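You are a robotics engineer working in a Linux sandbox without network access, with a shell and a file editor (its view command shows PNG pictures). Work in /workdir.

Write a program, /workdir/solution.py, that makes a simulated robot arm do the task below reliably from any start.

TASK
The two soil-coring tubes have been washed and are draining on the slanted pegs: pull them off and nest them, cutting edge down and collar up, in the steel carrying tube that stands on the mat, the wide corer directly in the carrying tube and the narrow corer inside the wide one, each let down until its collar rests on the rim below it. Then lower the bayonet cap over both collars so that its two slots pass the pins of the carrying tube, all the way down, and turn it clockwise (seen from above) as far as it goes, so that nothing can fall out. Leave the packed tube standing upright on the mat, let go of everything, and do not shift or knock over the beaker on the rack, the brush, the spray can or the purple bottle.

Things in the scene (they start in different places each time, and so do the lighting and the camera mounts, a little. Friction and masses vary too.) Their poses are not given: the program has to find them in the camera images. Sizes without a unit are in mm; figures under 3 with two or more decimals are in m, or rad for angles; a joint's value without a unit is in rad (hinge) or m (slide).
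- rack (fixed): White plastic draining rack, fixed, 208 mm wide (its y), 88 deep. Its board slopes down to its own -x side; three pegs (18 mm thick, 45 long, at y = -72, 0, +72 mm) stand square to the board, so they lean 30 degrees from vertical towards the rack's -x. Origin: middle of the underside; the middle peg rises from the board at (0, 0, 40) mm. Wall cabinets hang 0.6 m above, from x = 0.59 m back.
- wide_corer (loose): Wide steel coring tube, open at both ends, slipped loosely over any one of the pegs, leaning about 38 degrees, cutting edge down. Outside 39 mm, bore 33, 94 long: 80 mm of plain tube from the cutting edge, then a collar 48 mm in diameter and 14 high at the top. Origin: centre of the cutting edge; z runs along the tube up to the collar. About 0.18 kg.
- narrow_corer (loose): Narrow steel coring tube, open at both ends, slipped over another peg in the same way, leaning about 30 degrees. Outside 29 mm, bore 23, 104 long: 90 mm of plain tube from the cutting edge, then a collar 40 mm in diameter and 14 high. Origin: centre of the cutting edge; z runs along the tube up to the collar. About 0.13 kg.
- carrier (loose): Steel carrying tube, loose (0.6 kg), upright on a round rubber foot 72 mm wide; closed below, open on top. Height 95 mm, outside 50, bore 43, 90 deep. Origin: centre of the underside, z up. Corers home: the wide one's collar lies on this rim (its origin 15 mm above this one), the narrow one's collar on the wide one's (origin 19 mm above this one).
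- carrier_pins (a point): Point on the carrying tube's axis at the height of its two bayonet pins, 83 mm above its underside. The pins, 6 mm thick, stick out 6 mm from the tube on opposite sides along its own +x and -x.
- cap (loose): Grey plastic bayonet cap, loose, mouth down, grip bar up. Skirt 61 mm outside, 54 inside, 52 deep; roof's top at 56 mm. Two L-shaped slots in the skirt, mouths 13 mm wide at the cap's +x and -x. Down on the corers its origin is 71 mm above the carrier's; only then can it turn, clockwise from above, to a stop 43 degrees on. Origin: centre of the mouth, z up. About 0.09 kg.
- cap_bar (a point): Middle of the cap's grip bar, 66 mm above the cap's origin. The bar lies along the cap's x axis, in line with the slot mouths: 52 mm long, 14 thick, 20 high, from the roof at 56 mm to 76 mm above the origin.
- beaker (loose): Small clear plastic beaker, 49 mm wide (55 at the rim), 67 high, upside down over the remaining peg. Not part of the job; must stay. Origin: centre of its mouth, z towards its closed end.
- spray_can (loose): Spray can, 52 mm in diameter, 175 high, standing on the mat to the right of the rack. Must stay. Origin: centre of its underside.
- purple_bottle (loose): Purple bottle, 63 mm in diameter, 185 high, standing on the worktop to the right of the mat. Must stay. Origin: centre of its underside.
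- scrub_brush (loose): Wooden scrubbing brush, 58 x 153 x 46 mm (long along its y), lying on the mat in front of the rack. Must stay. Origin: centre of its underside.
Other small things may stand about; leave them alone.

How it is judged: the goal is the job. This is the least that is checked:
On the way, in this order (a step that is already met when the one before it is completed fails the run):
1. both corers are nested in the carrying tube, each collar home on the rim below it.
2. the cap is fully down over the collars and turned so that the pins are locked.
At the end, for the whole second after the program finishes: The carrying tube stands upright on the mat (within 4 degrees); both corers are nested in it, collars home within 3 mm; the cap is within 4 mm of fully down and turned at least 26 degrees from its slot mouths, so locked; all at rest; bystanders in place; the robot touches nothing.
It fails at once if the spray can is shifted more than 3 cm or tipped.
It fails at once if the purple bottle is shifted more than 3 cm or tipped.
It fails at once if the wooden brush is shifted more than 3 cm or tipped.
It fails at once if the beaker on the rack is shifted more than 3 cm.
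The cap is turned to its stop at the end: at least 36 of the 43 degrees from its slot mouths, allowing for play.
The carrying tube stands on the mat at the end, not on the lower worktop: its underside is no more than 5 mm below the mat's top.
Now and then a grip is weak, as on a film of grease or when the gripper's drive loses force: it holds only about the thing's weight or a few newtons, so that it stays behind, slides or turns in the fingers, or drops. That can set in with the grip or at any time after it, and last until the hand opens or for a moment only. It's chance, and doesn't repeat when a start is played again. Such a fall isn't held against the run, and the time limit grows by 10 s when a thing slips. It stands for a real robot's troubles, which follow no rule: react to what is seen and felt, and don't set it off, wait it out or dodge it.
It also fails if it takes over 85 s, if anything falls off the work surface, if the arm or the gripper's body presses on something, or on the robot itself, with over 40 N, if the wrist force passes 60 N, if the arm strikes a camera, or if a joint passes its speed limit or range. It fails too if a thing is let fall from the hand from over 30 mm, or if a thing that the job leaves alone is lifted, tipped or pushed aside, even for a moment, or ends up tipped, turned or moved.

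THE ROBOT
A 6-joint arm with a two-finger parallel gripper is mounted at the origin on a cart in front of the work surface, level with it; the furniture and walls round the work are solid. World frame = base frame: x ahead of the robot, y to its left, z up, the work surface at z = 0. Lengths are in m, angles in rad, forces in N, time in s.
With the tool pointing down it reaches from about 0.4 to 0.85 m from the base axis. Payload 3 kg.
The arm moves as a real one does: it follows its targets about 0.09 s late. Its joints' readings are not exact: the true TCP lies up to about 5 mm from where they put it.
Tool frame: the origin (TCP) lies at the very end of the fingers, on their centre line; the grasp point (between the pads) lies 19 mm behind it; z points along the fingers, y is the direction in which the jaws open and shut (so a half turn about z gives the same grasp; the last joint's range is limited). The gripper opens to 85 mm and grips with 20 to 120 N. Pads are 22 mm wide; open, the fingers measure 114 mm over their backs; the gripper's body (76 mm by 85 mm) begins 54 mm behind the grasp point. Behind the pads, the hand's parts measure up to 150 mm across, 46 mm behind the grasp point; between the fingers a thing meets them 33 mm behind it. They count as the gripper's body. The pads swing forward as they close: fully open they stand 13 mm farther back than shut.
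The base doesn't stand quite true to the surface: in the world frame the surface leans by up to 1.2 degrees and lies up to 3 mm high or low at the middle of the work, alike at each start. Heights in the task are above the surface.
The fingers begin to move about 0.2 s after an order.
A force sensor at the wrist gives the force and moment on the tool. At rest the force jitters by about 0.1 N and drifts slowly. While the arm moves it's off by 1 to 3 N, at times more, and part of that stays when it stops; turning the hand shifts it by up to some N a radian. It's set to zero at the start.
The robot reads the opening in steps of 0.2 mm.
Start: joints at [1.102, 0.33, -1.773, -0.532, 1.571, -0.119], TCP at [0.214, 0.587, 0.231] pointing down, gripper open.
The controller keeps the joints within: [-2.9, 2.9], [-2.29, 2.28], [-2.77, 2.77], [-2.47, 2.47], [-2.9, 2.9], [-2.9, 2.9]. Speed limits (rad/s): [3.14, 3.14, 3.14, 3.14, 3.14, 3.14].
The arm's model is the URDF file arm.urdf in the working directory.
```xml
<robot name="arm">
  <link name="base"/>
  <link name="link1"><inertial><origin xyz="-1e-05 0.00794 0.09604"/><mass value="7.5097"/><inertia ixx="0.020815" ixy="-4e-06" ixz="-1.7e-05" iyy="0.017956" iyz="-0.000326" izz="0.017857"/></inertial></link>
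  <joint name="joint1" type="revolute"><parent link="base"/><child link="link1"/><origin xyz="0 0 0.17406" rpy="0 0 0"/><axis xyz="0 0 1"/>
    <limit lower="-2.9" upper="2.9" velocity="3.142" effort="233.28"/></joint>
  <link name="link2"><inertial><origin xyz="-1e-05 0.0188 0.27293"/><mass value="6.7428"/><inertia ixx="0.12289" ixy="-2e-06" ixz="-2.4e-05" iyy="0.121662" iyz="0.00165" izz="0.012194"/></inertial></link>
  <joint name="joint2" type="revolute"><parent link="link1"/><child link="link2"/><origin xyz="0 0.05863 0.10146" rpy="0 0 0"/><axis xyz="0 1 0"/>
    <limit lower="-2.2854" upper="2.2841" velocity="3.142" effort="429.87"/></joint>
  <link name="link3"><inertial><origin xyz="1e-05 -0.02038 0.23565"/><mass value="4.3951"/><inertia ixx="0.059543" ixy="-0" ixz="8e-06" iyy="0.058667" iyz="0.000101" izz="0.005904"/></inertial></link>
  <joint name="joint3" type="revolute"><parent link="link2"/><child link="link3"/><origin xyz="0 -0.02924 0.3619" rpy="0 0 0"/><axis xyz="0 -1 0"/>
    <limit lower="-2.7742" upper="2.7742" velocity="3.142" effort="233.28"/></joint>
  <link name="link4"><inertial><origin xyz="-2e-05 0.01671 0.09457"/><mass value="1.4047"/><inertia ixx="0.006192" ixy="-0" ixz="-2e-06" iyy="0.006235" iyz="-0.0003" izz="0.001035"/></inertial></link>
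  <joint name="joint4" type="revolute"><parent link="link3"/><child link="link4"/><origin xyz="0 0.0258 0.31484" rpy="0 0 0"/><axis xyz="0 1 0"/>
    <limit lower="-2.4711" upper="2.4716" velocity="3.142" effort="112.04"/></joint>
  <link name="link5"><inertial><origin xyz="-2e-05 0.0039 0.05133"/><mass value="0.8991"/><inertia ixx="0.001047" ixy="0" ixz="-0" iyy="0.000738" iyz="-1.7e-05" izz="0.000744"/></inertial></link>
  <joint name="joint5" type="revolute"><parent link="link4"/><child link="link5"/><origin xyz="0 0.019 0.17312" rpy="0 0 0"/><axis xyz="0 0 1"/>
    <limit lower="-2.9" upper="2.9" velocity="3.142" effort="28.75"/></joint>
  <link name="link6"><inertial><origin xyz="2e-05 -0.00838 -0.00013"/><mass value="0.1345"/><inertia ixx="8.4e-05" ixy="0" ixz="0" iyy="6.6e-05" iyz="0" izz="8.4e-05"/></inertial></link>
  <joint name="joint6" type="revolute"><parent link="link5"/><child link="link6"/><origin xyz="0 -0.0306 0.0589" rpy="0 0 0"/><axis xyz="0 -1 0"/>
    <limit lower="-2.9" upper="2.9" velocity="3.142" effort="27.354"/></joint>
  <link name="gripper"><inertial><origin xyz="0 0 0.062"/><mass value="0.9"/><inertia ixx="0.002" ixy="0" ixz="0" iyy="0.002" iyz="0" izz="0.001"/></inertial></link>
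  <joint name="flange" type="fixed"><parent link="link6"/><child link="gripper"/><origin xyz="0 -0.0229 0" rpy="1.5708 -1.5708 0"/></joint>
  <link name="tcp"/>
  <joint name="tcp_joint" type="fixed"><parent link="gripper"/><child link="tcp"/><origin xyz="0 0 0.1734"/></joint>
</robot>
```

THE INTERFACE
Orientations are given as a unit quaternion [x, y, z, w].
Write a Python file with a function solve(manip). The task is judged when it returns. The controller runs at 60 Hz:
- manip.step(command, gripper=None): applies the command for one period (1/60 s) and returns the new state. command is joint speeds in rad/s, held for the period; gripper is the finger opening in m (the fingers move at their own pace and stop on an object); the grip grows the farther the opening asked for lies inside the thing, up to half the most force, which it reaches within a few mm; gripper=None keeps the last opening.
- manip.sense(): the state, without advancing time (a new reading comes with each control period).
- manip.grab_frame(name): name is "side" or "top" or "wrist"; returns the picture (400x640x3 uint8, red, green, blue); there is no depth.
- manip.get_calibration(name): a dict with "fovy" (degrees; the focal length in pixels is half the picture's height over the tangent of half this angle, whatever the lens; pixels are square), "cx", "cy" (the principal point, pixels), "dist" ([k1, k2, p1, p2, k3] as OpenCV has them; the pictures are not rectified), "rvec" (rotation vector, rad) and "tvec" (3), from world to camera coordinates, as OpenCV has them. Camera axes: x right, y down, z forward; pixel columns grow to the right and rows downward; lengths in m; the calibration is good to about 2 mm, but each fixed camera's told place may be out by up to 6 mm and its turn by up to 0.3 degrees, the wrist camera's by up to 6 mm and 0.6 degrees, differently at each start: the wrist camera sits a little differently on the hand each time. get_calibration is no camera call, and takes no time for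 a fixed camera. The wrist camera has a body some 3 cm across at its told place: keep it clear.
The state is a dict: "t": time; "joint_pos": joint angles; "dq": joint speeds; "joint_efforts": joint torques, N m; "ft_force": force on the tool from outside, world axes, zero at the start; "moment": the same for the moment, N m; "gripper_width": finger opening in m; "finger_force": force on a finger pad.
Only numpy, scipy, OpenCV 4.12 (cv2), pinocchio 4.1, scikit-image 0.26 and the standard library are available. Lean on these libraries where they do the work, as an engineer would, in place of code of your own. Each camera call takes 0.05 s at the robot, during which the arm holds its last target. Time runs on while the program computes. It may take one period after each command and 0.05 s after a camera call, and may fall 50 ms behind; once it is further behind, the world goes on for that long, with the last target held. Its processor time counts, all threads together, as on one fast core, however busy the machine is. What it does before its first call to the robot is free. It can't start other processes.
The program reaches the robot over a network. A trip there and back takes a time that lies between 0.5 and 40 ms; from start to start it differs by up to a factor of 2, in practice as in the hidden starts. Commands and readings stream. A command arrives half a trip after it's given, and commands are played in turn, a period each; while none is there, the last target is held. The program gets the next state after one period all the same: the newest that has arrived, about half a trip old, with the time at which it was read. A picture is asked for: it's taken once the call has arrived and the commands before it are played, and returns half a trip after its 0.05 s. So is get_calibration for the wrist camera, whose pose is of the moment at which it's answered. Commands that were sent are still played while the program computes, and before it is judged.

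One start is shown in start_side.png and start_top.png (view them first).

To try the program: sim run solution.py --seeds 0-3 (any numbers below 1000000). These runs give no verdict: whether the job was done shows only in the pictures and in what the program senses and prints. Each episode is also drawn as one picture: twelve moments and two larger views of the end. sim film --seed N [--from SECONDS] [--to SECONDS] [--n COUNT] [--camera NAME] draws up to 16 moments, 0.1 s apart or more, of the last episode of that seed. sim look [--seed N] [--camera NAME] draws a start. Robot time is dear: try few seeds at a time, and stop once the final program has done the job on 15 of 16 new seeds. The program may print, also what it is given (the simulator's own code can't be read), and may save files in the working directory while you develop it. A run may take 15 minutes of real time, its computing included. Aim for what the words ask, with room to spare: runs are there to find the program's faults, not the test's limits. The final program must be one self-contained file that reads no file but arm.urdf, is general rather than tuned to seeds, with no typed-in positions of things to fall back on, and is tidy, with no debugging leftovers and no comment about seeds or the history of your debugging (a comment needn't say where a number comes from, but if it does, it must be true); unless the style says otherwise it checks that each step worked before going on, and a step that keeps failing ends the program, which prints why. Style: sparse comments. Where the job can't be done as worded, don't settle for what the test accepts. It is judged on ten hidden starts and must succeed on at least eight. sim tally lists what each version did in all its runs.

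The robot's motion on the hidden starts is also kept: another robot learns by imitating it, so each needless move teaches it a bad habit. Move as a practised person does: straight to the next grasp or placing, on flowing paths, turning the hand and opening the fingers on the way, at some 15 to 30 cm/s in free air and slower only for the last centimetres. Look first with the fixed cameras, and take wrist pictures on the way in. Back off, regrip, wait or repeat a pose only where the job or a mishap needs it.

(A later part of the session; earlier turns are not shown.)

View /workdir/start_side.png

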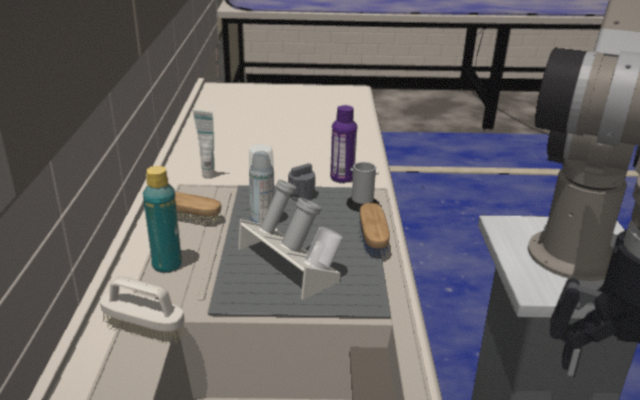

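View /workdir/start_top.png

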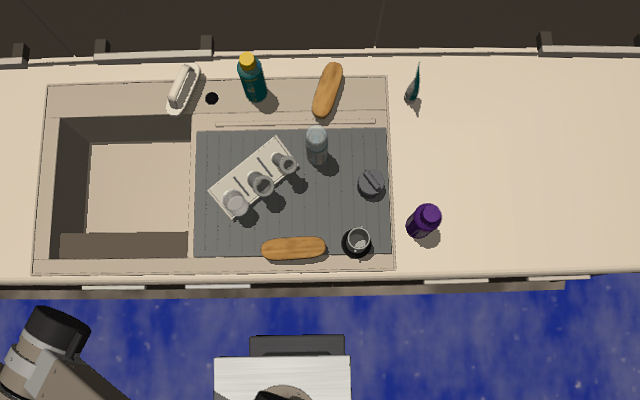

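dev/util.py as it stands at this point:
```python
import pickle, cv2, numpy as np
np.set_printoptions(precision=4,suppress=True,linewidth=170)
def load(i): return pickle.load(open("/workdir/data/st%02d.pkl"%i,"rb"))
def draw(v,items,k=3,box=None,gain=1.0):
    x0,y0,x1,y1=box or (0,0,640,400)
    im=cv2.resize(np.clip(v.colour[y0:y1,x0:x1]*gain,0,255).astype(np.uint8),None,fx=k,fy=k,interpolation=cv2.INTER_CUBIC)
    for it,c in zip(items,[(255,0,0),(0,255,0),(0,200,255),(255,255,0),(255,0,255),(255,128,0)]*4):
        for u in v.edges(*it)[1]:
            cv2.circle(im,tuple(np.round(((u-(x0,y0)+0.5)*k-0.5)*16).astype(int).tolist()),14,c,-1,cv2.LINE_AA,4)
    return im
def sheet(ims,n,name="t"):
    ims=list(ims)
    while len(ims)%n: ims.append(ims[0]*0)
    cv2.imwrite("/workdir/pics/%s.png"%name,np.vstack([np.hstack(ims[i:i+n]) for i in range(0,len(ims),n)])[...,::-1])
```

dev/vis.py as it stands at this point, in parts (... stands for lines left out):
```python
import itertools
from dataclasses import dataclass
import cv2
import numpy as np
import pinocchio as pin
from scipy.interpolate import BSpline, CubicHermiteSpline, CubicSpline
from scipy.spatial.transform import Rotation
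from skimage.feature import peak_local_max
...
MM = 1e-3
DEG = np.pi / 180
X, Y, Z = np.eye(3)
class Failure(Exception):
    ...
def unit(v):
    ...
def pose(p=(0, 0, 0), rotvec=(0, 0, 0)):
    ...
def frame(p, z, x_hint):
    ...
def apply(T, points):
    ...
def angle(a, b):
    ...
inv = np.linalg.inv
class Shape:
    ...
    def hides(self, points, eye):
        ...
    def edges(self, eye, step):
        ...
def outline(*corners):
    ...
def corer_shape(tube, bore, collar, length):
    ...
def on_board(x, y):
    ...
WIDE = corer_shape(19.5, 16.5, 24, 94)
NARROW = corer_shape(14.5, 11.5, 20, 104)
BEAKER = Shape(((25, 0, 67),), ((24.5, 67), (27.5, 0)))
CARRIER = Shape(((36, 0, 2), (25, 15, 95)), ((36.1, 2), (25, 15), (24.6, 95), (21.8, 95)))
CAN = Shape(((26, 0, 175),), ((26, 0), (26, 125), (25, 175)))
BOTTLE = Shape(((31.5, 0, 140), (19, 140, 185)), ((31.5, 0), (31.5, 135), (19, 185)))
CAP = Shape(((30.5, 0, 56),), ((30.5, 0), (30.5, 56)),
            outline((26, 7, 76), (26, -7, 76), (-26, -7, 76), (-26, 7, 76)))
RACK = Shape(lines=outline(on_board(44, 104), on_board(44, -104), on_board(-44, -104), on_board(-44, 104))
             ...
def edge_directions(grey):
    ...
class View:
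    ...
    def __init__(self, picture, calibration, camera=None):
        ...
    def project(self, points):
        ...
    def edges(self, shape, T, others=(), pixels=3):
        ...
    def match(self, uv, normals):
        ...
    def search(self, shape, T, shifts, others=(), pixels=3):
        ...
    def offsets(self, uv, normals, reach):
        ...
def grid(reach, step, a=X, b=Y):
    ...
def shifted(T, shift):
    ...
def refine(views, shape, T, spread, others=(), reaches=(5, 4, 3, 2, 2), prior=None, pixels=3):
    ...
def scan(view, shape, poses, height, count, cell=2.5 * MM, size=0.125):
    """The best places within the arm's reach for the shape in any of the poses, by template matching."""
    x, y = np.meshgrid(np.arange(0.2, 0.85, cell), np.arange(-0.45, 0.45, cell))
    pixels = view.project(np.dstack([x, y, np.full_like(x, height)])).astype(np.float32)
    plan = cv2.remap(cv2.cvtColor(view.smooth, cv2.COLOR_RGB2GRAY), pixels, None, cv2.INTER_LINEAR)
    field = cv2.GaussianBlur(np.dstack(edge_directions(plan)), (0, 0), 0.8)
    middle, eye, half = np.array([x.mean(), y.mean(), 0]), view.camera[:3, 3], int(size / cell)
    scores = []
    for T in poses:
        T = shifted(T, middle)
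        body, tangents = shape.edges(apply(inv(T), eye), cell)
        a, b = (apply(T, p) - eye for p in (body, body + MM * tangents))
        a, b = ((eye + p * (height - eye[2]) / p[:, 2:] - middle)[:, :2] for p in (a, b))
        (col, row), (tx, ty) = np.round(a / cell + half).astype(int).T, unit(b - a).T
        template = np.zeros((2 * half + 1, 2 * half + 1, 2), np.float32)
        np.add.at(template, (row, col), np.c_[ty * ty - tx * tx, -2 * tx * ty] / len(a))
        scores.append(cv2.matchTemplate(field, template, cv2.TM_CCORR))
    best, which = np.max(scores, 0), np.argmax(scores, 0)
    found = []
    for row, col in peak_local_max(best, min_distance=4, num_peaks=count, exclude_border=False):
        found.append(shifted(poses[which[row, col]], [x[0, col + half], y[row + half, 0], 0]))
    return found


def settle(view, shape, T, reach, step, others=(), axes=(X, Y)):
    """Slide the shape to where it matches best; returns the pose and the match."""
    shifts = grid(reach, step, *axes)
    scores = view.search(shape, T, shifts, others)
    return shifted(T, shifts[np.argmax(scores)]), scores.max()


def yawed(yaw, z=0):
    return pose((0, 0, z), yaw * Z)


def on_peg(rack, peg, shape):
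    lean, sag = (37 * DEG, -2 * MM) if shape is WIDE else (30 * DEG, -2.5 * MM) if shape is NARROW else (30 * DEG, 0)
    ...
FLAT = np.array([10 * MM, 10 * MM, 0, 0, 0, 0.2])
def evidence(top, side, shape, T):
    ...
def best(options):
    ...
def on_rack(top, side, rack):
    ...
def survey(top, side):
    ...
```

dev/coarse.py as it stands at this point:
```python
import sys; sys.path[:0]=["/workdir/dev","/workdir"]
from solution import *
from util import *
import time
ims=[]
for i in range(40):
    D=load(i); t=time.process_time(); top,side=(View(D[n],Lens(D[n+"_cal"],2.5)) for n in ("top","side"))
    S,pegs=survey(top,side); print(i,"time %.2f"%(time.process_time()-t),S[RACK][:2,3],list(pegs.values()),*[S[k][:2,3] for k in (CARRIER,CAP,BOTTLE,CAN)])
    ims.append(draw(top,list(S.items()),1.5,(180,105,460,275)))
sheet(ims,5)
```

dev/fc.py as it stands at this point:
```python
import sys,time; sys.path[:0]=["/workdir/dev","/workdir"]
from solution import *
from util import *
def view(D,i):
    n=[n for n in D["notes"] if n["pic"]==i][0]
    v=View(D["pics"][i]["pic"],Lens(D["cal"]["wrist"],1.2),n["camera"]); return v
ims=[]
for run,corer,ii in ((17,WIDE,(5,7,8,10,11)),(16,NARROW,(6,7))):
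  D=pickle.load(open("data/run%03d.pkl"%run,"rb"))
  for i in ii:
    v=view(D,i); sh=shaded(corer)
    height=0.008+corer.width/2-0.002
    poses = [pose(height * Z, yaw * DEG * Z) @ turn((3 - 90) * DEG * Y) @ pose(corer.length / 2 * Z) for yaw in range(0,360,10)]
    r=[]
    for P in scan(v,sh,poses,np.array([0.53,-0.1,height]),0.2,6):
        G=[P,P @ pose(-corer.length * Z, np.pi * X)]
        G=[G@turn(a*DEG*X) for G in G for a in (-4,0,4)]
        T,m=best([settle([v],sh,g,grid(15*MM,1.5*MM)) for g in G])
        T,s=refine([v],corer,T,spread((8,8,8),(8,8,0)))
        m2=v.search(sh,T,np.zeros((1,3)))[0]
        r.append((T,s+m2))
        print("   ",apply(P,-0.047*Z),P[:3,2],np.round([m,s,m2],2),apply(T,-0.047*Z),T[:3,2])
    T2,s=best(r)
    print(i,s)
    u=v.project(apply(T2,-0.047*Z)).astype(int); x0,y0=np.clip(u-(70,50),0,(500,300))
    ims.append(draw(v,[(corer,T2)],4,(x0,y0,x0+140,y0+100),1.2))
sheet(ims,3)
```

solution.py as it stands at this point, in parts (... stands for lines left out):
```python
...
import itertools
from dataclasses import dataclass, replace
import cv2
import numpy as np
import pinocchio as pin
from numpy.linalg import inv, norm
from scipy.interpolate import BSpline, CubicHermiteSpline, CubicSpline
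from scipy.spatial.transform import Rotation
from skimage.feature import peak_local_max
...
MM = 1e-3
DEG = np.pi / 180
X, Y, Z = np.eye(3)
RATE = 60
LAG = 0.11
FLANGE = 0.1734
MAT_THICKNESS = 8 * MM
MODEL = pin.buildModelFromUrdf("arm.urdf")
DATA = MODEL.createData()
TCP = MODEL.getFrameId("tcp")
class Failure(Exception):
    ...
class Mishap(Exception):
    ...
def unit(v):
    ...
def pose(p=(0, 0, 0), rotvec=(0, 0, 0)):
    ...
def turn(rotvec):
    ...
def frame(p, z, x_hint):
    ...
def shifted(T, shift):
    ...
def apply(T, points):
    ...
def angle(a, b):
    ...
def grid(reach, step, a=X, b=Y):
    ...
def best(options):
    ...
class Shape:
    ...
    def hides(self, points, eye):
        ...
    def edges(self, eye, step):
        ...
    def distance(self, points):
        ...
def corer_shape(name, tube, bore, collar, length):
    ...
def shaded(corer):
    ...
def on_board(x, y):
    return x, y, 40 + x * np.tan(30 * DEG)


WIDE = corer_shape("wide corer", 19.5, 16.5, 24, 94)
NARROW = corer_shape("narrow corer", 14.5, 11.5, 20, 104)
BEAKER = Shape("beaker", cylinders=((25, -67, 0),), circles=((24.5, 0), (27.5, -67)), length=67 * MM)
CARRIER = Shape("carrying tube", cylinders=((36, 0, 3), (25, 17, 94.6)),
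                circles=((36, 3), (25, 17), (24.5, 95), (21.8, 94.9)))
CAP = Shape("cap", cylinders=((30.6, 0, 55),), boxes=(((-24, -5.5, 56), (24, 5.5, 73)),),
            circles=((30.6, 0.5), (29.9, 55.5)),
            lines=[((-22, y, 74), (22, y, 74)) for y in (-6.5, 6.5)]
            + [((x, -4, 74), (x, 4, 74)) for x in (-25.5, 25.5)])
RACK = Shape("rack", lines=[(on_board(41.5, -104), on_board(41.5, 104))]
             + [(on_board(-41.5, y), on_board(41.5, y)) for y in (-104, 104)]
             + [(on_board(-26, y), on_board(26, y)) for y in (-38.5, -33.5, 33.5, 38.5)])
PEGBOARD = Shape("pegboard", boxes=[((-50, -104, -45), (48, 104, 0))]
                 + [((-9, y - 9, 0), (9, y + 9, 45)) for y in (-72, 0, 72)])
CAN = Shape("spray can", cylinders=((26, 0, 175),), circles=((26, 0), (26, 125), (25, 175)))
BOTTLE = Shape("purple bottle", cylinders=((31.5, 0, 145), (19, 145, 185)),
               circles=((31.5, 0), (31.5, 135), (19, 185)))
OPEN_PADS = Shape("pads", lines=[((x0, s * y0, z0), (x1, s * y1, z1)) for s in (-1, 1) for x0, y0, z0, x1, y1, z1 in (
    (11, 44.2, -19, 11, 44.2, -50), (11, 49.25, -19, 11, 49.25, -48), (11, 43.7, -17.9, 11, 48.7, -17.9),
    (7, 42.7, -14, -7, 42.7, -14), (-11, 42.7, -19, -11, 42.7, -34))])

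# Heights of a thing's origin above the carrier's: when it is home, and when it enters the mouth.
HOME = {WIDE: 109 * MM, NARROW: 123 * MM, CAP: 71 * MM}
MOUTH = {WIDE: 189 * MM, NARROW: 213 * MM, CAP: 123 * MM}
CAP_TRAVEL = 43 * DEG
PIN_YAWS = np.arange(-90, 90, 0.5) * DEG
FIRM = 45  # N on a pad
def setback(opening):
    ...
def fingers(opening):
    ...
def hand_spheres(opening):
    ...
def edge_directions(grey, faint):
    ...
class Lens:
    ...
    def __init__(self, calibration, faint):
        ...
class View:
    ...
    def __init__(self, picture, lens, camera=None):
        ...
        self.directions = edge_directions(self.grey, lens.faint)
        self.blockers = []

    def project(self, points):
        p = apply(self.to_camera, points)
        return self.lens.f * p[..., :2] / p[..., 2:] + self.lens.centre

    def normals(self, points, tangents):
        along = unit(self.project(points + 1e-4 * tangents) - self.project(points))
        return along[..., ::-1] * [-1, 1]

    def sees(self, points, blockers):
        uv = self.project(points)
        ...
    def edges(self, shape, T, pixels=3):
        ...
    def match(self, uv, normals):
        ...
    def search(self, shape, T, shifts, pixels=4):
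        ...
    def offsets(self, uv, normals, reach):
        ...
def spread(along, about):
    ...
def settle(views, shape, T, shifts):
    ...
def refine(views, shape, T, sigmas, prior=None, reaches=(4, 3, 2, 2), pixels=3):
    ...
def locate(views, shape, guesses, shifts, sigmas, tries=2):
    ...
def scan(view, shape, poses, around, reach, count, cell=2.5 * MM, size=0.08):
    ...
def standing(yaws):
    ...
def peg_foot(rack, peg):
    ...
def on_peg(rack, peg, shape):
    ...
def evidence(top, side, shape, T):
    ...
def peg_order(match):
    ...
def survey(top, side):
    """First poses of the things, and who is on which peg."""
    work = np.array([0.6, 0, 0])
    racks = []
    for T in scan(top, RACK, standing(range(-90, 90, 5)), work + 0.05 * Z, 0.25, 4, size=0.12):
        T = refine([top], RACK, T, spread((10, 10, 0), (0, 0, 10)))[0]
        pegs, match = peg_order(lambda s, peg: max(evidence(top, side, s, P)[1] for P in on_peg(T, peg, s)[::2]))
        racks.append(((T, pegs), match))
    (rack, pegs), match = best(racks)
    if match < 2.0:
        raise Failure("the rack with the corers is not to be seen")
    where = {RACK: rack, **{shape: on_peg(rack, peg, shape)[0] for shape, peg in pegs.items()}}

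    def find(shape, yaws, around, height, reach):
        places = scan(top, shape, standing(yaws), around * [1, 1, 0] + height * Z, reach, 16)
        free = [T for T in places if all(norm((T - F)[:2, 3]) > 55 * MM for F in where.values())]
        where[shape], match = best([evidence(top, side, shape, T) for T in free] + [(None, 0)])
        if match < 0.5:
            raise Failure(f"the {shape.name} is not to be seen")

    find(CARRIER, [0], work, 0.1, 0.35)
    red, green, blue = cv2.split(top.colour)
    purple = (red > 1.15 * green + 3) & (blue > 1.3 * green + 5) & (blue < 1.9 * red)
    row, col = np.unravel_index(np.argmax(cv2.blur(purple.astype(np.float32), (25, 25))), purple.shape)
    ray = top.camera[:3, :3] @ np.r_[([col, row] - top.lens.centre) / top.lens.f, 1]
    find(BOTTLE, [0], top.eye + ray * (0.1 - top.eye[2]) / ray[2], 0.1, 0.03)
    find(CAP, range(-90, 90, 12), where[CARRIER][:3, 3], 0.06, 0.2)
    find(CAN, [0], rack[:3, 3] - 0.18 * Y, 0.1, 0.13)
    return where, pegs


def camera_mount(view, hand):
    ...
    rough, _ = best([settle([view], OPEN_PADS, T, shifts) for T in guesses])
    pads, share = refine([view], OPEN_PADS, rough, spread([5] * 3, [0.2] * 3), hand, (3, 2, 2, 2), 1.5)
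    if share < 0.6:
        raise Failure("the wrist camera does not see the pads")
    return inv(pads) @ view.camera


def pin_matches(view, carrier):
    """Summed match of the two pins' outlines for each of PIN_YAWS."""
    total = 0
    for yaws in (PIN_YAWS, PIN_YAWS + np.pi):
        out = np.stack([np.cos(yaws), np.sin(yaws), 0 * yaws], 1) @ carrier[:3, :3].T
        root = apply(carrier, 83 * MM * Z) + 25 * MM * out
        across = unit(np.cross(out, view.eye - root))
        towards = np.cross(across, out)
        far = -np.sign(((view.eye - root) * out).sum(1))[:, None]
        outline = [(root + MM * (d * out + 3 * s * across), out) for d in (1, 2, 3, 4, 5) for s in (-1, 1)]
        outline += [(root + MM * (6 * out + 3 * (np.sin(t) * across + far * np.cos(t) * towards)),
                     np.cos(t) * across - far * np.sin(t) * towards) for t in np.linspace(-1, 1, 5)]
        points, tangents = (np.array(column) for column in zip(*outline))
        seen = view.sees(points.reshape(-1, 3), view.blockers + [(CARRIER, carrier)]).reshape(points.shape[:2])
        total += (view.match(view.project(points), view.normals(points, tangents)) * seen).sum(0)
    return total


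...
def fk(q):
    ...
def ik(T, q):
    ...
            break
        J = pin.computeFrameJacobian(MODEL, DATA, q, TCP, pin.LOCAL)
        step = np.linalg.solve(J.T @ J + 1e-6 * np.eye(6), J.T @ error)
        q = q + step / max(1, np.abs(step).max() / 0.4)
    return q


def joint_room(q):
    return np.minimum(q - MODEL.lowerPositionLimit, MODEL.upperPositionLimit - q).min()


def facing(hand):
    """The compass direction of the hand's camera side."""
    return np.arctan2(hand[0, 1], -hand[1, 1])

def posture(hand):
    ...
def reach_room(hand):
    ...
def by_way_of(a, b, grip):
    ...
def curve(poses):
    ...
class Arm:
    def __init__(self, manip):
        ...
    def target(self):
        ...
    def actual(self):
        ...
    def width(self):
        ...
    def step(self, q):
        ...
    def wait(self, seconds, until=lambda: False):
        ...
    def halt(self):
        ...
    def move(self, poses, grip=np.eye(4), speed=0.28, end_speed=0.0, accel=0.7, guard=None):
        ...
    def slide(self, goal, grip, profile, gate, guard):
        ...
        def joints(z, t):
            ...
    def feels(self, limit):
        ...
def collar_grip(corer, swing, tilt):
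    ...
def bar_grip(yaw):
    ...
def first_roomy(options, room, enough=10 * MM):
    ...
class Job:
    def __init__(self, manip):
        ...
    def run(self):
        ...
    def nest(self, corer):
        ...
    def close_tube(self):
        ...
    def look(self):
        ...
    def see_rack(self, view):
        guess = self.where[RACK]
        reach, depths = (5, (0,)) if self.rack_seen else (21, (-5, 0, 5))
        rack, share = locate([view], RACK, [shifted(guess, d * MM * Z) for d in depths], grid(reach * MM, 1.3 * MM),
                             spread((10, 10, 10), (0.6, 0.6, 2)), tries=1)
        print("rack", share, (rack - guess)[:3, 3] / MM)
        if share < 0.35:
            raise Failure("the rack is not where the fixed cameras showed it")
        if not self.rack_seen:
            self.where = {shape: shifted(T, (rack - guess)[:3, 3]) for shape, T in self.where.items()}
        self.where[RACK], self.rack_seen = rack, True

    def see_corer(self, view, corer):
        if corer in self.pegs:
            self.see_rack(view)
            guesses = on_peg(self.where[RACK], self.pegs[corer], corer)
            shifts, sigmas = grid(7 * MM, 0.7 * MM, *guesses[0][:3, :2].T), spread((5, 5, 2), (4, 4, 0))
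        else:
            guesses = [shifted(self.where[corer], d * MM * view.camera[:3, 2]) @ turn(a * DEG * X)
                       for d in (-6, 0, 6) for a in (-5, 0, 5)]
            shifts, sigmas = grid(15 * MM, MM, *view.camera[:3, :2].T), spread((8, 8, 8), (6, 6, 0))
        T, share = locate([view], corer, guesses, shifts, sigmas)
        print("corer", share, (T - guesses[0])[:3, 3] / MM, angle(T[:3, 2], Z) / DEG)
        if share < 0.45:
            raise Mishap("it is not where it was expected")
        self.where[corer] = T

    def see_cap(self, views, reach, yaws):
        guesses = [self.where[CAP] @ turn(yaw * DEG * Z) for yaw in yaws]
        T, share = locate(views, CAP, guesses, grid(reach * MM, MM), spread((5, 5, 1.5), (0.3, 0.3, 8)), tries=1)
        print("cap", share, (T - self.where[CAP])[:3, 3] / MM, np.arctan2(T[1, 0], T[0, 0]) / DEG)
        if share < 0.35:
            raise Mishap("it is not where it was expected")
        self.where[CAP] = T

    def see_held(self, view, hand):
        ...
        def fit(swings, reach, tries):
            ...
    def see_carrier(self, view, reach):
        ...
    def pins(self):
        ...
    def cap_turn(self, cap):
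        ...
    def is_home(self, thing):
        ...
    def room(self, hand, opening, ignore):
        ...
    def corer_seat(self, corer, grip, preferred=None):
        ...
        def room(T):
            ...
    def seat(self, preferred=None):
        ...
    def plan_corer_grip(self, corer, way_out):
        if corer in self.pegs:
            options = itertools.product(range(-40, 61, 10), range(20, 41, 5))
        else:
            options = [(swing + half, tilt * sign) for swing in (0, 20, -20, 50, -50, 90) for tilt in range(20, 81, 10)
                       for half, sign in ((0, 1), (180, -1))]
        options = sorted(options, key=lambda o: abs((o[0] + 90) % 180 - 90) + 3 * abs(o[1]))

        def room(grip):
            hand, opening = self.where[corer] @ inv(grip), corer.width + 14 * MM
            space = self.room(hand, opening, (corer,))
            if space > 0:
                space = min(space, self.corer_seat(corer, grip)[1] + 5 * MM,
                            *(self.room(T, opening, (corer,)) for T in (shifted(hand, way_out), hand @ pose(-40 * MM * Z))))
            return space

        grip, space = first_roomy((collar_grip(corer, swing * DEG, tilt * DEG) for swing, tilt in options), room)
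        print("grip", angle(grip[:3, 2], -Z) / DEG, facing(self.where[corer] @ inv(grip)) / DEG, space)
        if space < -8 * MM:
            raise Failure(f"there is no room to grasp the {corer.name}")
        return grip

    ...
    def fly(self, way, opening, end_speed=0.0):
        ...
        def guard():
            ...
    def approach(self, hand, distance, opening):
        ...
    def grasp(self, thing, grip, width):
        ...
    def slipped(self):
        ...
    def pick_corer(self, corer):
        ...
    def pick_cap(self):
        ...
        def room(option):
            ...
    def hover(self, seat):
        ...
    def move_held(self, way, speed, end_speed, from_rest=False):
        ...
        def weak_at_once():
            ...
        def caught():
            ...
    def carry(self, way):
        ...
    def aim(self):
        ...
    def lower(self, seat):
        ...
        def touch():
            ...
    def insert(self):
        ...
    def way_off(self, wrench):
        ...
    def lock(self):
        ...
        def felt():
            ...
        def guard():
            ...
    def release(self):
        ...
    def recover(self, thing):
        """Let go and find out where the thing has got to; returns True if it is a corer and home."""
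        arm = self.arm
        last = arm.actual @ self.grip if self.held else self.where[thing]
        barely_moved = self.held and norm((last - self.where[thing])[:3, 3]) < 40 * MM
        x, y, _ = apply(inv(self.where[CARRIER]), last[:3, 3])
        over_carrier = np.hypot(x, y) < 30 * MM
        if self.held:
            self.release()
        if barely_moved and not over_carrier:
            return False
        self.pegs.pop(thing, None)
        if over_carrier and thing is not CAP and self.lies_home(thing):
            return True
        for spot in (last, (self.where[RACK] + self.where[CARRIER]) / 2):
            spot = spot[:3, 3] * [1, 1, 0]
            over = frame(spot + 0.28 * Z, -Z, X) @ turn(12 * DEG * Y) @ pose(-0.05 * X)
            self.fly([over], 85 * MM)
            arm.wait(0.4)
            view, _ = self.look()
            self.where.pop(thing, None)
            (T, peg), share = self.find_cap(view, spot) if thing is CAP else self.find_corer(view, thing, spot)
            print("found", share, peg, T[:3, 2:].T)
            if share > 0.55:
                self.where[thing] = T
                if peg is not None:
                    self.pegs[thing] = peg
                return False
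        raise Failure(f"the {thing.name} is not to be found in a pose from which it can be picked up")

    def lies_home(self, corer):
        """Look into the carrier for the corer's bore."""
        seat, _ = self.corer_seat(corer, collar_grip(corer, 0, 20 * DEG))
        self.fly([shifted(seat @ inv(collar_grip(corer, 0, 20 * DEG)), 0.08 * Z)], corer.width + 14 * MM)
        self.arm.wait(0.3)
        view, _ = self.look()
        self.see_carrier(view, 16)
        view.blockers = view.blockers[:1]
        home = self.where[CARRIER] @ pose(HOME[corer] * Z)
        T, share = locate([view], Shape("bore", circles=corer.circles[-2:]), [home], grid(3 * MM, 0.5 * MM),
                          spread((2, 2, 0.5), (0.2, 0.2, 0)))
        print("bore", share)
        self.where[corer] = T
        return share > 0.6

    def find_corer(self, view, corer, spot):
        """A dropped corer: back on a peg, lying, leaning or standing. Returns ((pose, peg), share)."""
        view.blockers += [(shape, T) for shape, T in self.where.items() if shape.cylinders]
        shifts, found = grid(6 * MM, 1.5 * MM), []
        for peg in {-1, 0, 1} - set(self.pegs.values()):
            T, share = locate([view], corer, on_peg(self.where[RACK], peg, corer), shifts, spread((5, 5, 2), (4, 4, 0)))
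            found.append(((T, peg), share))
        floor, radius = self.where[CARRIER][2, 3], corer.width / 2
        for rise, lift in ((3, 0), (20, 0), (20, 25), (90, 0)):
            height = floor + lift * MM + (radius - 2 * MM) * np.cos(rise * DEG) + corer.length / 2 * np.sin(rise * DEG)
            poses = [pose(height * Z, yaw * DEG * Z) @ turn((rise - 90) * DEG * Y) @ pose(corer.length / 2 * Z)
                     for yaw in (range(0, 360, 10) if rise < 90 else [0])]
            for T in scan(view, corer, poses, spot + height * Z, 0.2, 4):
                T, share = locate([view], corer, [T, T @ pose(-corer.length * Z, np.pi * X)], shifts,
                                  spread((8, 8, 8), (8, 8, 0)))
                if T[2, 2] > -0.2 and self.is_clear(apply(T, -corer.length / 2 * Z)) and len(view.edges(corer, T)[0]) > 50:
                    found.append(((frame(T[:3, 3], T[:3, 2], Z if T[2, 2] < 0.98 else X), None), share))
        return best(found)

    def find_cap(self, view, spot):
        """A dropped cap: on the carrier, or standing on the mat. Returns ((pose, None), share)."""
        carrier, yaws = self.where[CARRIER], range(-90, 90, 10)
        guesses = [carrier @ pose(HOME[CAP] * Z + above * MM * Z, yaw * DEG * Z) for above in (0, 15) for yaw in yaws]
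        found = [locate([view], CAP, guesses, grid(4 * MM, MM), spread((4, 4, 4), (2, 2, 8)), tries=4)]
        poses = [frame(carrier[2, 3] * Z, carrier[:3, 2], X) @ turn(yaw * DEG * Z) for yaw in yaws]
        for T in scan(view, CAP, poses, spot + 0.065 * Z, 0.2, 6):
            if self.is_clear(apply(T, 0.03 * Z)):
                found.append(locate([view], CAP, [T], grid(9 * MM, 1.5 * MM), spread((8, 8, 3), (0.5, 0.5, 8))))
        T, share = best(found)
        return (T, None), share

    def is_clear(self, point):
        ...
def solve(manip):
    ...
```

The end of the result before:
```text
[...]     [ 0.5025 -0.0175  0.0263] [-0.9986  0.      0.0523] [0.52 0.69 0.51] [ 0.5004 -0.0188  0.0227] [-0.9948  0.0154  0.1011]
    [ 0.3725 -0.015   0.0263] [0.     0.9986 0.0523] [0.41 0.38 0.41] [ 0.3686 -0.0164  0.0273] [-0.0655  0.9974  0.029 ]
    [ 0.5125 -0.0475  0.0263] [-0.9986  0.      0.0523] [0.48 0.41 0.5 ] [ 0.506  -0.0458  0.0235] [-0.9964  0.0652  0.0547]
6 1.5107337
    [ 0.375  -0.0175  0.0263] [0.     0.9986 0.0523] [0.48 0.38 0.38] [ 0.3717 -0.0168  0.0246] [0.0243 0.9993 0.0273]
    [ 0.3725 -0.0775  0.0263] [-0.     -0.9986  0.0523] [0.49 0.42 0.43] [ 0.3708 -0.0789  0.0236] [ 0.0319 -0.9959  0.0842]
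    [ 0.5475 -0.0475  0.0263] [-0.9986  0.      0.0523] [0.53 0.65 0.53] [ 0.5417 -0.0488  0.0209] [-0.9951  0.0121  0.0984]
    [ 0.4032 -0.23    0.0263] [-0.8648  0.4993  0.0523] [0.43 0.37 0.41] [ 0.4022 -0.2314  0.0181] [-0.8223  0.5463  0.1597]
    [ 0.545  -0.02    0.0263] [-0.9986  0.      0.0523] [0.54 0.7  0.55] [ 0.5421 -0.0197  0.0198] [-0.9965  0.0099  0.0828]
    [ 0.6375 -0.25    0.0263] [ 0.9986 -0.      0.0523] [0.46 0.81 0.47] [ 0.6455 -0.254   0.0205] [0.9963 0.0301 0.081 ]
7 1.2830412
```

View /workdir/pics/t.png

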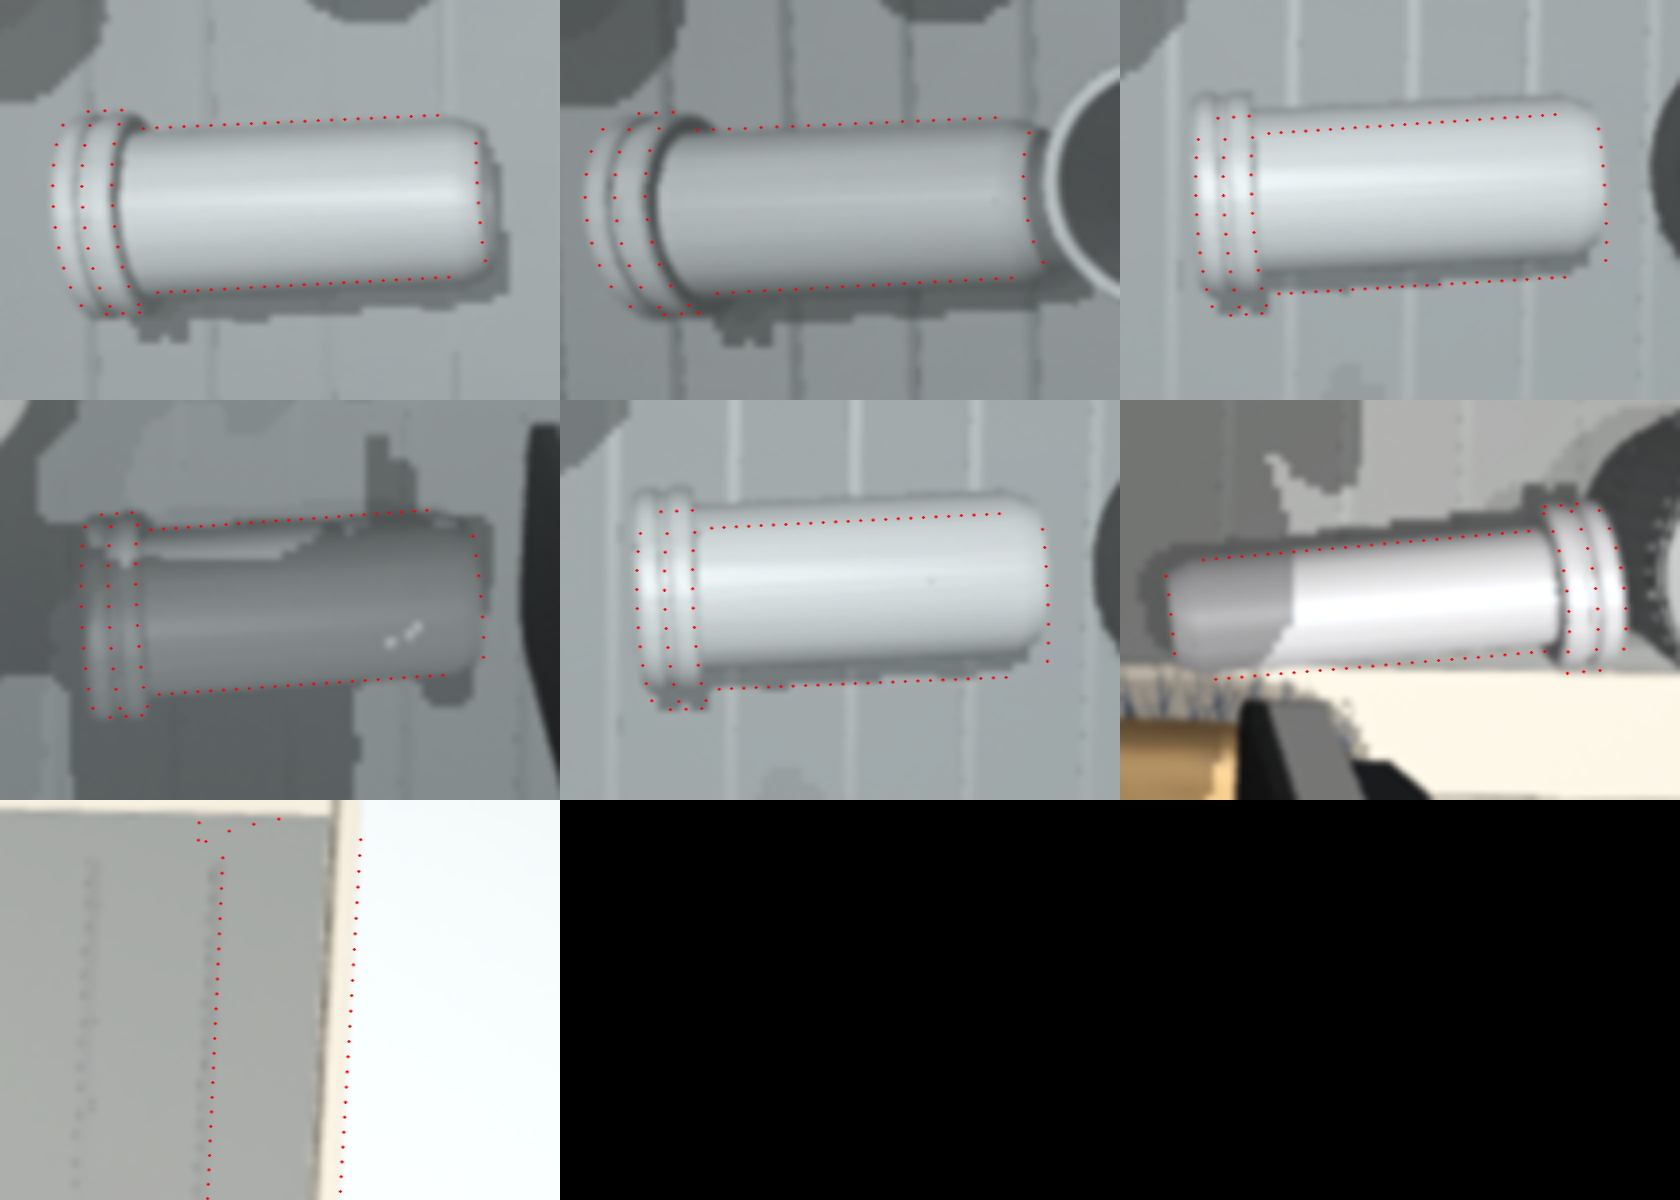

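```bash
cd /workdir && python - <<'E'
s=open("solution.py").read()
def rep(a,b):
    global s
    assert s.count(a)==1,(s.count(a),a)
    s=s.replace(a,b)
rep('''OPEN_PADS = Shape(''','''BRUSH = Shape("brush", boxes=(((-29, -76, 0), (29, 76, 46)),))
OPEN_PADS = Shape(''')
rep('''    def normals(self, points, tangents):''','''    def on_level(self, uv, height):
        """Where the pixels' rays meet the level plane at the given height."""
        rays = np.c_[(uv - self.lens.centre) / self.lens.f, np.ones(len(uv))] @ self.camera[:3, :3].T
        return self.eye + rays * (height - self.eye[2]) / rays[:, 2:]

    def normals(self, points, tangents):''')
rep('''    ray = top.camera[:3, :3] @ np.r_[([col, row] - top.lens.centre) / top.lens.f, 1]
    find(BOTTLE, [0], top.eye + ray * (0.1 - top.eye[2]) / ray[2], 0.1, 0.03)
''','''    find(BOTTLE, [0], top.on_level(np.array([[col, row]]), 0.1)[0], 0.1, 0.03)
''')
rep('''    return where, pegs

''','''    wooden = cv2.erode(np.uint8((red > 1.6 * blue) & (green > 1.25 * blue) & (red > 90)), np.ones((3, 3)))
    wood = top.on_level(np.argwhere(wooden)[:, ::-1], 0.05)
    wood = wood[(wood[:, 0] < rack[0, 3]) & (norm(wood - rack[:3, 3], axis=1) < 0.3)] * [1, 1, 0]
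    if len(wood) > 100:
        across = np.linalg.eigh(np.cov(wood.T))[1][:, 1]
        where[BRUSH] = frame(wood.mean(0) + MAT_THICKNESS * Z, Z, across)
    return where, pegs

''')
rep('''def pin_matches(''','''def fit_loose(view, corer, guesses, shifts):
    """Fit a corer that lies or leans anywhere; returns the pose, its shading's match and its outline's share."""
    hatched = shaded(corer)
    T, _ = best([settle([view], hatched, T, shifts) for T in guesses])
    flat = T[2, 2] < 0.1 and T[2, 3] < 45 * MM
    T, share = refine([view], corer, T, spread((1, 8, 8), (8, 1, 0)) if flat else spread((8, 8, 8), (8, 8, 0)))
    return T, settle([view], hatched, T, np.zeros((1, 3)))[1], share


def pin_matches(''')
rep('''def joint_room(q):
    return np.minimum(q - MODEL.lowerPositionLimit, MODEL.upperPositionLimit - q).min()''','''def joint_room(q):
    """The least angle left to a joint limit or to a stretched elbow."""
    return min(np.minimum(q - MODEL.lowerPositionLimit, MODEL.upperPositionLimit - q).min(), -0.3 - q[..., 2].max())''')
rep('''        if corer in self.pegs:
            self.see_rack(view)
            guesses = on_peg(self.where[RACK], self.pegs[corer], corer)
            shifts, sigmas = grid(7 * MM, 0.7 * MM, *guesses[0][:3, :2].T), spread((5, 5, 2), (4, 4, 0))
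        else:
            guesses = [shifted(self.where[corer], d * MM * view.camera[:3, 2]) @ turn(a * DEG * X)
                       for d in (-6, 0, 6) for a in (-5, 0, 5)]
            shifts, sigmas = grid(15 * MM, MM, *view.camera[:3, :2].T), spread((8, 8, 8), (6, 6, 0))
        T, share = locate([view], corer, guesses, shifts, sigmas)
''','''        if corer in self.pegs:
            self.see_rack(view)
            guesses = on_peg(self.where[RACK], self.pegs[corer], corer)
            T, share = locate([view], corer, guesses, grid(7 * MM, 0.7 * MM, *guesses[0][:3, :2].T),
                              spread((5, 5, 2), (4, 4, 0)))
        else:
            guesses = [self.where[corer] @ turn(a * DEG * X) for a in (-4, 0, 4)]
            T, _, share = fit_loose(view, corer, guesses, grid(12 * MM, MM))
''')
rep('''        if share < 0.35:
            raise Failure(f"the {thing.name} is not to be seen between the fingers")''','''        if share < 0.45:
            if self.arm.wait(0.4, self.slipped):
                raise Mishap("it slipped from the fingers")
            if share < 0.35:
                raise Failure(f"the {thing.name} is not to be seen between the fingers")''')
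rep('''            if space > 0:
                space = min(space, self.corer_seat(corer, grip)[1] + 5 * MM,
                            *(self.room(T, opening, (corer,)) for T in (shifted(hand, way_out), hand @ pose(-40 * MM * Z))))
''','''            if space > -8 * MM:
                passed = shifted(hand, way_out), hand @ pose(-40 * MM * Z), hand @ pose(-110 * MM * Z)
                space = min(space, self.corer_seat(corer, grip)[1] + 5 * MM, *(self.room(T, opening, (corer,)) for T in passed))
''')
rep('''        for spot in (last, (self.where[RACK] + self.where[CARRIER]) / 2):
            spot = spot[:3, 3] * [1, 1, 0]
            over = frame(spot + 0.28 * Z, -Z, X) @ turn(12 * DEG * Y) @ pose(-0.05 * X)
''','''        x, y, _ = (self.where[RACK] + self.where[CARRIER])[:3, 3] / 2
        first = np.clip(last[1, 3], y - 0.09, y + 0.09)
        for spot in np.array([[x, first, 0], [x, first + np.copysign(0.1, y - first), 0]]):
            over = frame(spot + (-0.08, 0, 0.3), -Z, X) @ turn(12 * DEG * Y)
''')
rep('''            if share > 0.55:''','''            if share > 0.6:''')
rep("return share > 0.6\n","return share > 0.45\n")
a=s.index('        shifts, found = grid(6 * MM, 1.5 * MM), []'); b=s.index('    def find_cap')
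s=s[:a]+'''        found = []
        for peg in {-1, 0, 1} - set(self.pegs.values()):
            T, match, share = fit_loose(view, corer, on_peg(self.where[RACK], peg, corer), grid(6 * MM, 1.5 * MM))
            print("  peg", peg, match, share)
            found.append(((T, peg), min(match + 0.1, share)))
        floor, radius = self.where[CARRIER][2, 3], corer.width / 2
        for rise, lift in ((3, 0), (3, 40), (20, 0), (20, 30), (90, 0)):
            height = floor + lift * MM + (radius - 2 * MM) * np.cos(rise * DEG) + corer.length / 2 * np.sin(rise * DEG)
            tipped = turn((rise - 90) * DEG * Y) @ pose(corer.length / 2 * Z)
            poses = [pose(height * Z, yaw * DEG * Z) @ tipped for yaw in (range(0, 360, 10) if rise < 90 else [0])]
            for T in scan(view, shaded(corer), poses, spot + height * Z, 0.22, 2):
                guesses = [T @ inv(tipped) @ turn(yaw * DEG * Z) @ tipped for yaw in (-4, 0, 4, 176, 180, 184)]
                T, match, share = fit_loose(view, corer, guesses, grid(15 * MM, 1.5 * MM))
                print("  ", rise, lift, match, share, apply(T, -corer.length / 2 * Z), T[:3, 2])
                if share > 0.5 and self.is_clear(apply(T, -corer.length / 2 * Z)) and len(view.edges(corer, T)[0]) > 40:
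                    found.append(((T, None), match + (0.04 if (rise, lift) == (3, 0) else 0)))
        return best(found)

'''+s[b:]
open("solution.py","w").write(s)
E
cat > dev/fc.py <<'E'
import sys,time; sys.path[:0]=["/workdir/dev","/workdir"]
from solution import *
import solution as S
from util import *
def view(D,i):
    n=[n for n in D["notes"] if n["pic"]==i][0]
    v=View(D["pics"][i]["pic"],Lens(D["cal"]["wrist"],1.2),n["camera"]); return v
ims=[]
for run,corer,ii in ((17,WIDE,(5,8,10)),(16,NARROW,(6,7)),(17,NARROW,(8,))):
  D=pickle.load(open("data/run%03d.pkl"%run,"rb"))
  J=Job.__new__(Job); J.where,J.pegs=survey(*(View(D["pics"][k]["pic"],Lens(D["cal"][n],2.5)) for k,n in enumerate(("top","side"))))
  print(J.where[BRUSH][:3,3],J.where[BRUSH][:3,0])
  for n in D["notes"]:
      if n["shape"]=="rack": J.where[RACK]=n["T"]
      if n["shape"]=="carrying tube": J.where[CARRIER]=n["T"]
  J.pin_evidence=np.zeros(360); J.pin_evidence[180]=1; J.twist=0
  if run==16: J.pegs.pop(WIDE); J.where[WIDE]=J.where[CARRIER]@pose(HOME[WIDE]*Z)
  J.pegs.pop(corer); J.where.pop(corer)
  for i in ii:
    v=view(D,i); t=time.process_time()
    (T,peg),m=J.find_corer(v,corer,np.array([0.53,-0.08,0]))
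    print(run,i,peg,m,T[:3,3],T[:3,2],time.process_time()-t)
    if m>0.6 and peg is None:
        J.where[corer]=T; t=time.process_time()
        try: g=J.plan_corer_grip(corer,0.06*Z); st,r=J.corer_seat(corer,g); print("   tiltsign",g[0,2],"seat facing",facing(st@inv(g))/DEG,r,time.process_time()-t)
        except Failure as e: print(e)
        J.where.pop(corer)
  print(reach_room(frame((0.45,0,0.3),-Z,X)@turn(12*DEG*Y)),reach_room(frame((0.42,-0.05,0.3),-Z,X)@turn(12*DEG*Y)))
E
python dev/fc.py; python dev/coarse.py | tail -45
```

```text
[ 0.4068 -0.0358  0.008 ] [-0.9975  0.0713  0.    ]
  peg 0 0.24347246 0.20754716981132076
   3 0 0.73050356 0.449438202247191 [ 0.5203 -0.0875  0.0335] [-0.0565  0.9971  0.0518]
   3 0 0.48956862 0.37349397590361444 [ 0.365  -0.0759  0.0334] [ 0.0081 -0.9986  0.0528]
   3 40 0.7125381 0.5959595959595959 [ 0.5221 -0.0987  0.0631] [-0.0526  0.9924  0.1113]
   3 40 0.70964795 0.6138613861386139 [ 0.5222 -0.1002  0.0637] [-0.0508  0.9896  0.1348]
   20 0 0.7478635 0.46938775510204084 [ 0.5207 -0.0907  0.0463] [-0.0628  0.9566  0.2847]
   20 0 0.51877487 0.2988505747126437 [ 0.369  -0.0728  0.044 ] [0.1165 0.9433 0.3109]
   20 30 0.65293324 0.504950495049505 [ 0.5217 -0.0967  0.0693] [-0.0584  0.9208  0.3858]
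   20 30 0.46357948 0.22916666666666666 [ 0.3833 -0.0804  0.0699] [0.1319 0.8925 0.4313]
   90 0 0.7401973 0.7555555555555555 [ 0.5323 -0.1885  0.0575] [-0.041   0.034   0.9986]
   90 0 0.35220093 0.3389830508474576 [ 0.5989 -0.0241  0.0569] [-0.0033  0.0089  1.    ]
17 5 None 0.7125381 [ 0.5196 -0.0521  0.0683] [-0.0526  0.9924  0.1113] 1.3341323600000001
grip 50.0 -86.95985765804612 0.015019127073025346
   tiltsign -0.766044443118978 seat facing 100.00642176193139 0.010019127073025345 0.1763982099999999
  peg 0 0.060890727 0.21839080459770116
   3 0 0.7491092 0.47959183673469385 [ 0.5209 -0.0974  0.0334] [ 0.0829 -0.9951  0.0531]
   3 0 0.30443475 0.3611111111111111 [ 0.4204 -0.1809  0.0331] [0.9153 0.3987 0.0572]
   3 40 0.6709344 0.7570093457943925 [ 0.5251 -0.0888  0.0756] [-0.0508  0.9976  0.0476]
   3 40 0.4027478 0.48214285714285715 [0.3591 0.051  0.0745] [0.0433 0.9969 0.0664]
   20 0 0.6987615 0.78 [ 0.5227 -0.0827  0.0533] [-0.0255  0.954   0.2988]
   20 0 0.7020865 0.65625 [ 0.5222 -0.0848  0.0479] [-0.0051  0.9039  0.4278]
   20 30 0.64300627 0.5436893203883495 [ 0.524  -0.0801  0.0717] [-0.0026  0.9384  0.3454]
   20 30 0.64564794 0.5145631067961165 [ 0.5243 -0.0798  0.0742] [0.0038 0.934  0.3574]
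   90 0 0.20014168 0.21105527638190955 [0.4515 0.1243 0.0515] [0.0126 0.0029 0.9999]
   90 0 0.41895962 0.36046511627906974 [ 0.525  -0.1777  0.0641] [ 0.1148 -0.2339  0.9655]
17 8 None 0.7020865 [ 0.5219 -0.0423  0.068 ] [-0.0051  0.9039  0.4278] 0.7598741809999998
grip 29.99999999999999 -89.72957909926718 0.013310382497699197
   tiltsign -0.49999999999999994 seat facing 85.00524472353466 0.01774064567001398 0.01702413699999994
  peg 0 0.15745421 0.25704225352112675
   3 0 0.62763387 0.6629213483146067 [ 0.5281 -0.0961  0.0334] [ 0.0812 -0.9953  0.0528]
   3 0 0.39405736 0.2413793103448276 [ 0.7235 -0.2092  0.0334] [-0.1084 -0.9927  0.0532]
   3 40 0.52517784 0.5454545454545454 [ 0.5438 -0.0911  0.0689] [ 0.0864 -0.994   0.0668]
   3 40 0.5497737 0.6310679611650486 [ 0.7156 -0.0377  0.0732] [0.0148 0.9998 0.013 ]
   20 0 0.56265247 0.6162790697674418 [ 0.5305 -0.0808  0.041 ] [0.0787 0.9481 0.3081]
   20 0 0.563392 0.5813953488372093 [ 0.5316 -0.1012  0.0426] [ 0.1547 -0.9343  0.3211]
   20 30 0.4971954 0.4329896907216495 [ 0.5459 -0.0961  0.0742] [ 0.1575 -0.9373  0.3108]
   20 30 0.5489972 0.5052631578947369 [ 0.544  -0.0812  0.0707] [0.0854 0.931  0.3548]
   90 0 0.47462958 0.65625 [ 0.6378 -0.1012  0.0557] [ 0.0076 -0.0026  1.    ]
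   90 0 0.47708708 0.35 [ 0.6023 -0.0076  0.0535] [-0.0076 -0.0701  0.9975]
17 10 None 0.6676339 [ 0.5319 -0.1429  0.0359] [ 0.0812 -0.9953  0.0528] 0.7446619949999995
grip 80.0 95.76336835125727 -0.006963827793857497
   tiltsign -0.9848077530122082 seat facing 85.00620318675308 -0.011963827793857497 0.1546659469999998
0.01261002403353545 -0.013302573465744344
[ 0.3964 -0.0453  0.008 ] [-0.9963  0.0859  0.    ]
  peg 0 0.20191507 0.3055555555555556
  peg -1 0.20328751 0.2465753424657534
   3 0 0.7387203 0.7471264367816092 [ 0.4004 -0.1263  0.0287] [ 0.1048 -0.9931  0.0527]
   3 0 0.52297205 0.6494845360824743 [ 0.5043 -0.019   0.0283] [-0.9982  0.0167  0.0572]
   3 40 0.67443913 0.5353535353535354 [ 0.4098 -0.1099  0.0724] [ 0.0374 -0.9991  0.0218]
   3 40 0.48075023 0.6363636363636364 [ 0.3631 -0.0317  0.0685] [ 0.0016 -0.9982  0.0603]
   20 0 0.7310017 0.5483870967741935 [ 0.4022 -0.1265  0.0405] [ 0.0943 -0.9183  0.3845]
   20 0 0.7457221 0.5698924731182796 [ 0.4023 -0.1264  0.0407] [ 0.1021 -0.9105  0.4007]
   20 30 0.7222293 0.6262626262626263 [ 0.4093 -0.1163  0.0671] [ 0.1013 -0.9111  0.3995]
   20 30 0.7170036 0.6262626262626263 [ 0.4095 -0.1145  0.0678] [ 0.0825 -0.9369  0.3396]
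   90 0 0.8388884 0.6153846153846154 [ 0.5357 -0.2004  0.0607] [-0.0513 -0.0055  0.9987]
   90 0 0.19276176 0.49122807017543857 [ 0.4799 -0.2875  0.0594] [-0.0233  0.0029  0.9997]
16 6 None 0.7787203 [ 0.4058 -0.1779  0.0315] [ 0.1048 -0.9931  0.0527] 0.7434368530000004
grip 50.00000000000001 -80.38125479241425 -0.00782250185334777
   tiltsign 0.7660444431189781 seat facing 115.00245622348945 0.006146028645117845 0.13714051100000013
  peg 0 0.11692929 0.26244343891402716
  peg -1 0.20719872 0.28169014084507044
   3 0 0.36701328 0.38823529411764707 [ 0.3732 -0.0214  0.0288] [0.0325 0.9981 0.0519]
   3 0 0.35720462 0.3793103448275862 [ 0.3725 -0.079   0.0287] [ 0.0198 -0.9985  0.052 ]
   3 40 0.39150634 0.8064516129032258 [ 0.626  -0.2338  0.0605] [0.9952 0.0346 0.0916]
   3 40 0.35485825 0.4329896907216495 [ 0.3876 -0.0317  0.0729] [-0.0595  0.9982  0.0118]
   20 0 0.42581594 0.47126436781609193 [ 0.3754 -0.0712  0.0405] [0.074  0.9401 0.3327]
   20 0 0.4188136 0.3 [ 0.3808 -0.0188  0.0425] [0.0644 0.9364 0.345 ]
   20 30 0.39528355 0.42105263157894735 [ 0.3944 -0.0807  0.0722] [ 0.0672 -0.9271  0.3688]
   20 30 0.37098512 0.4536082474226804 [ 0.3868 -0.0252  0.0712] [0.0833 0.938  0.3366]
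   90 0 0.93719286 0.5897435897435898 [ 0.5339 -0.1987  0.0605] [-0.0418  0.0048  0.9991]
   90 0 0.32995766 0.27461139896373055 [ 0.5368 -0.1545  0.0629] [-0.0229  0.0275  0.9994]
16 7 None 0.39150634 [ 0.6777 -0.232   0.0653] [0.9952 0.0346 0.0916] 0.7407429379999995
0.01261002403353545 -0.013302573465744344
[ 0.4068 -0.0358  0.008 ] [-0.9975  0.0713  0.    ]
  peg 1 0.83068013 0.8008849557522124
   3 0 0.7397251 0.37894736842105264 [ 0.5243 -0.0959  0.0294] [ 0.053  -0.9971  0.0555]
   3 0 0.50768524 0.5058823529411764 [ 0.3603 -0.0611  0.0297] [-0.0451 -0.9976  0.0527]
   3 40 0.6615733 0.6415094339622641 [ 0.5244 -0.0832  0.0681] [-0.047   0.9984  0.0326]
   3 40 0.3067201 0.2826086956521739 [ 0.3613 -0.0256  0.0686] [0.0003 0.9978 0.0663]
   20 0 0.694872 0.73 [ 0.5239 -0.0897  0.0575] [-0.0261  0.9636  0.2659]
   20 0 0.69525415 0.7 [ 0.5239 -0.0897  0.0576] [-0.0247  0.9629  0.2688]
   20 30 0.6874332 0.46534653465346537 [ 0.5273 -0.0882  0.0749] [-0.0753  0.9265  0.3686]
   20 30 0.6996515 0.5445544554455446 [ 0.5256 -0.0884  0.0762] [-0.0047  0.9293  0.3692]
   90 0 0.20857649 0.2583732057416268 [0.4691 0.122  0.064 ] [0.0118 0.0089 0.9999]
   90 0 0.50287503 0.40816326530612246 [0.6091 0.0042 0.0637] [-0.122  -0.1592  0.9797]
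17 8 1 0.8008849557522124 [0.4783 0.0695 0.1359] [-0.3076 -0.3976  0.8645] 0.7780620169999999
0.01261002403353545 -0.013302573465744344
0 time 0.36 [0.5453 0.1113] [1, -1, 0] [ 0.525 -0.209] [ 0.408 -0.192] [ 0.4747 -0.3257] [ 0.6413 -0.0847]
Traceback (most recent call last):
  File "/workdir/dev/coarse.py", line 9, in <module>
    ims.append(draw(top,list(S.items()),1.5,(180,105,460,275)))
               ~~~~^^^^^^^^^^^^^^^^^^^^^^^^^^^^^^^^^^^^^^^^^^^
  File "/workdir/dev/util.py", line 8, in draw
    for u in v.edges(*it)[1]:
             ~~~~~~~^^^^^
  File "/workdir/solution.py", line 277, in edges
    body, tangents = shape.edges(eye, pixels * norm(eye) / self.lens.f)
                     ~~~~~~~~~~~^^^^^^^^^^^^^^^^^^^^^^^^^^^^^^^^^^^^^^^
  File "/workdir/solution.py", line 134, in edges
    points, tangents = np.vstack(points), np.vstack(tangents)
                       ~~~~~~~~~^^^^^^^^
ValueError: need at least one array to concatenate
```

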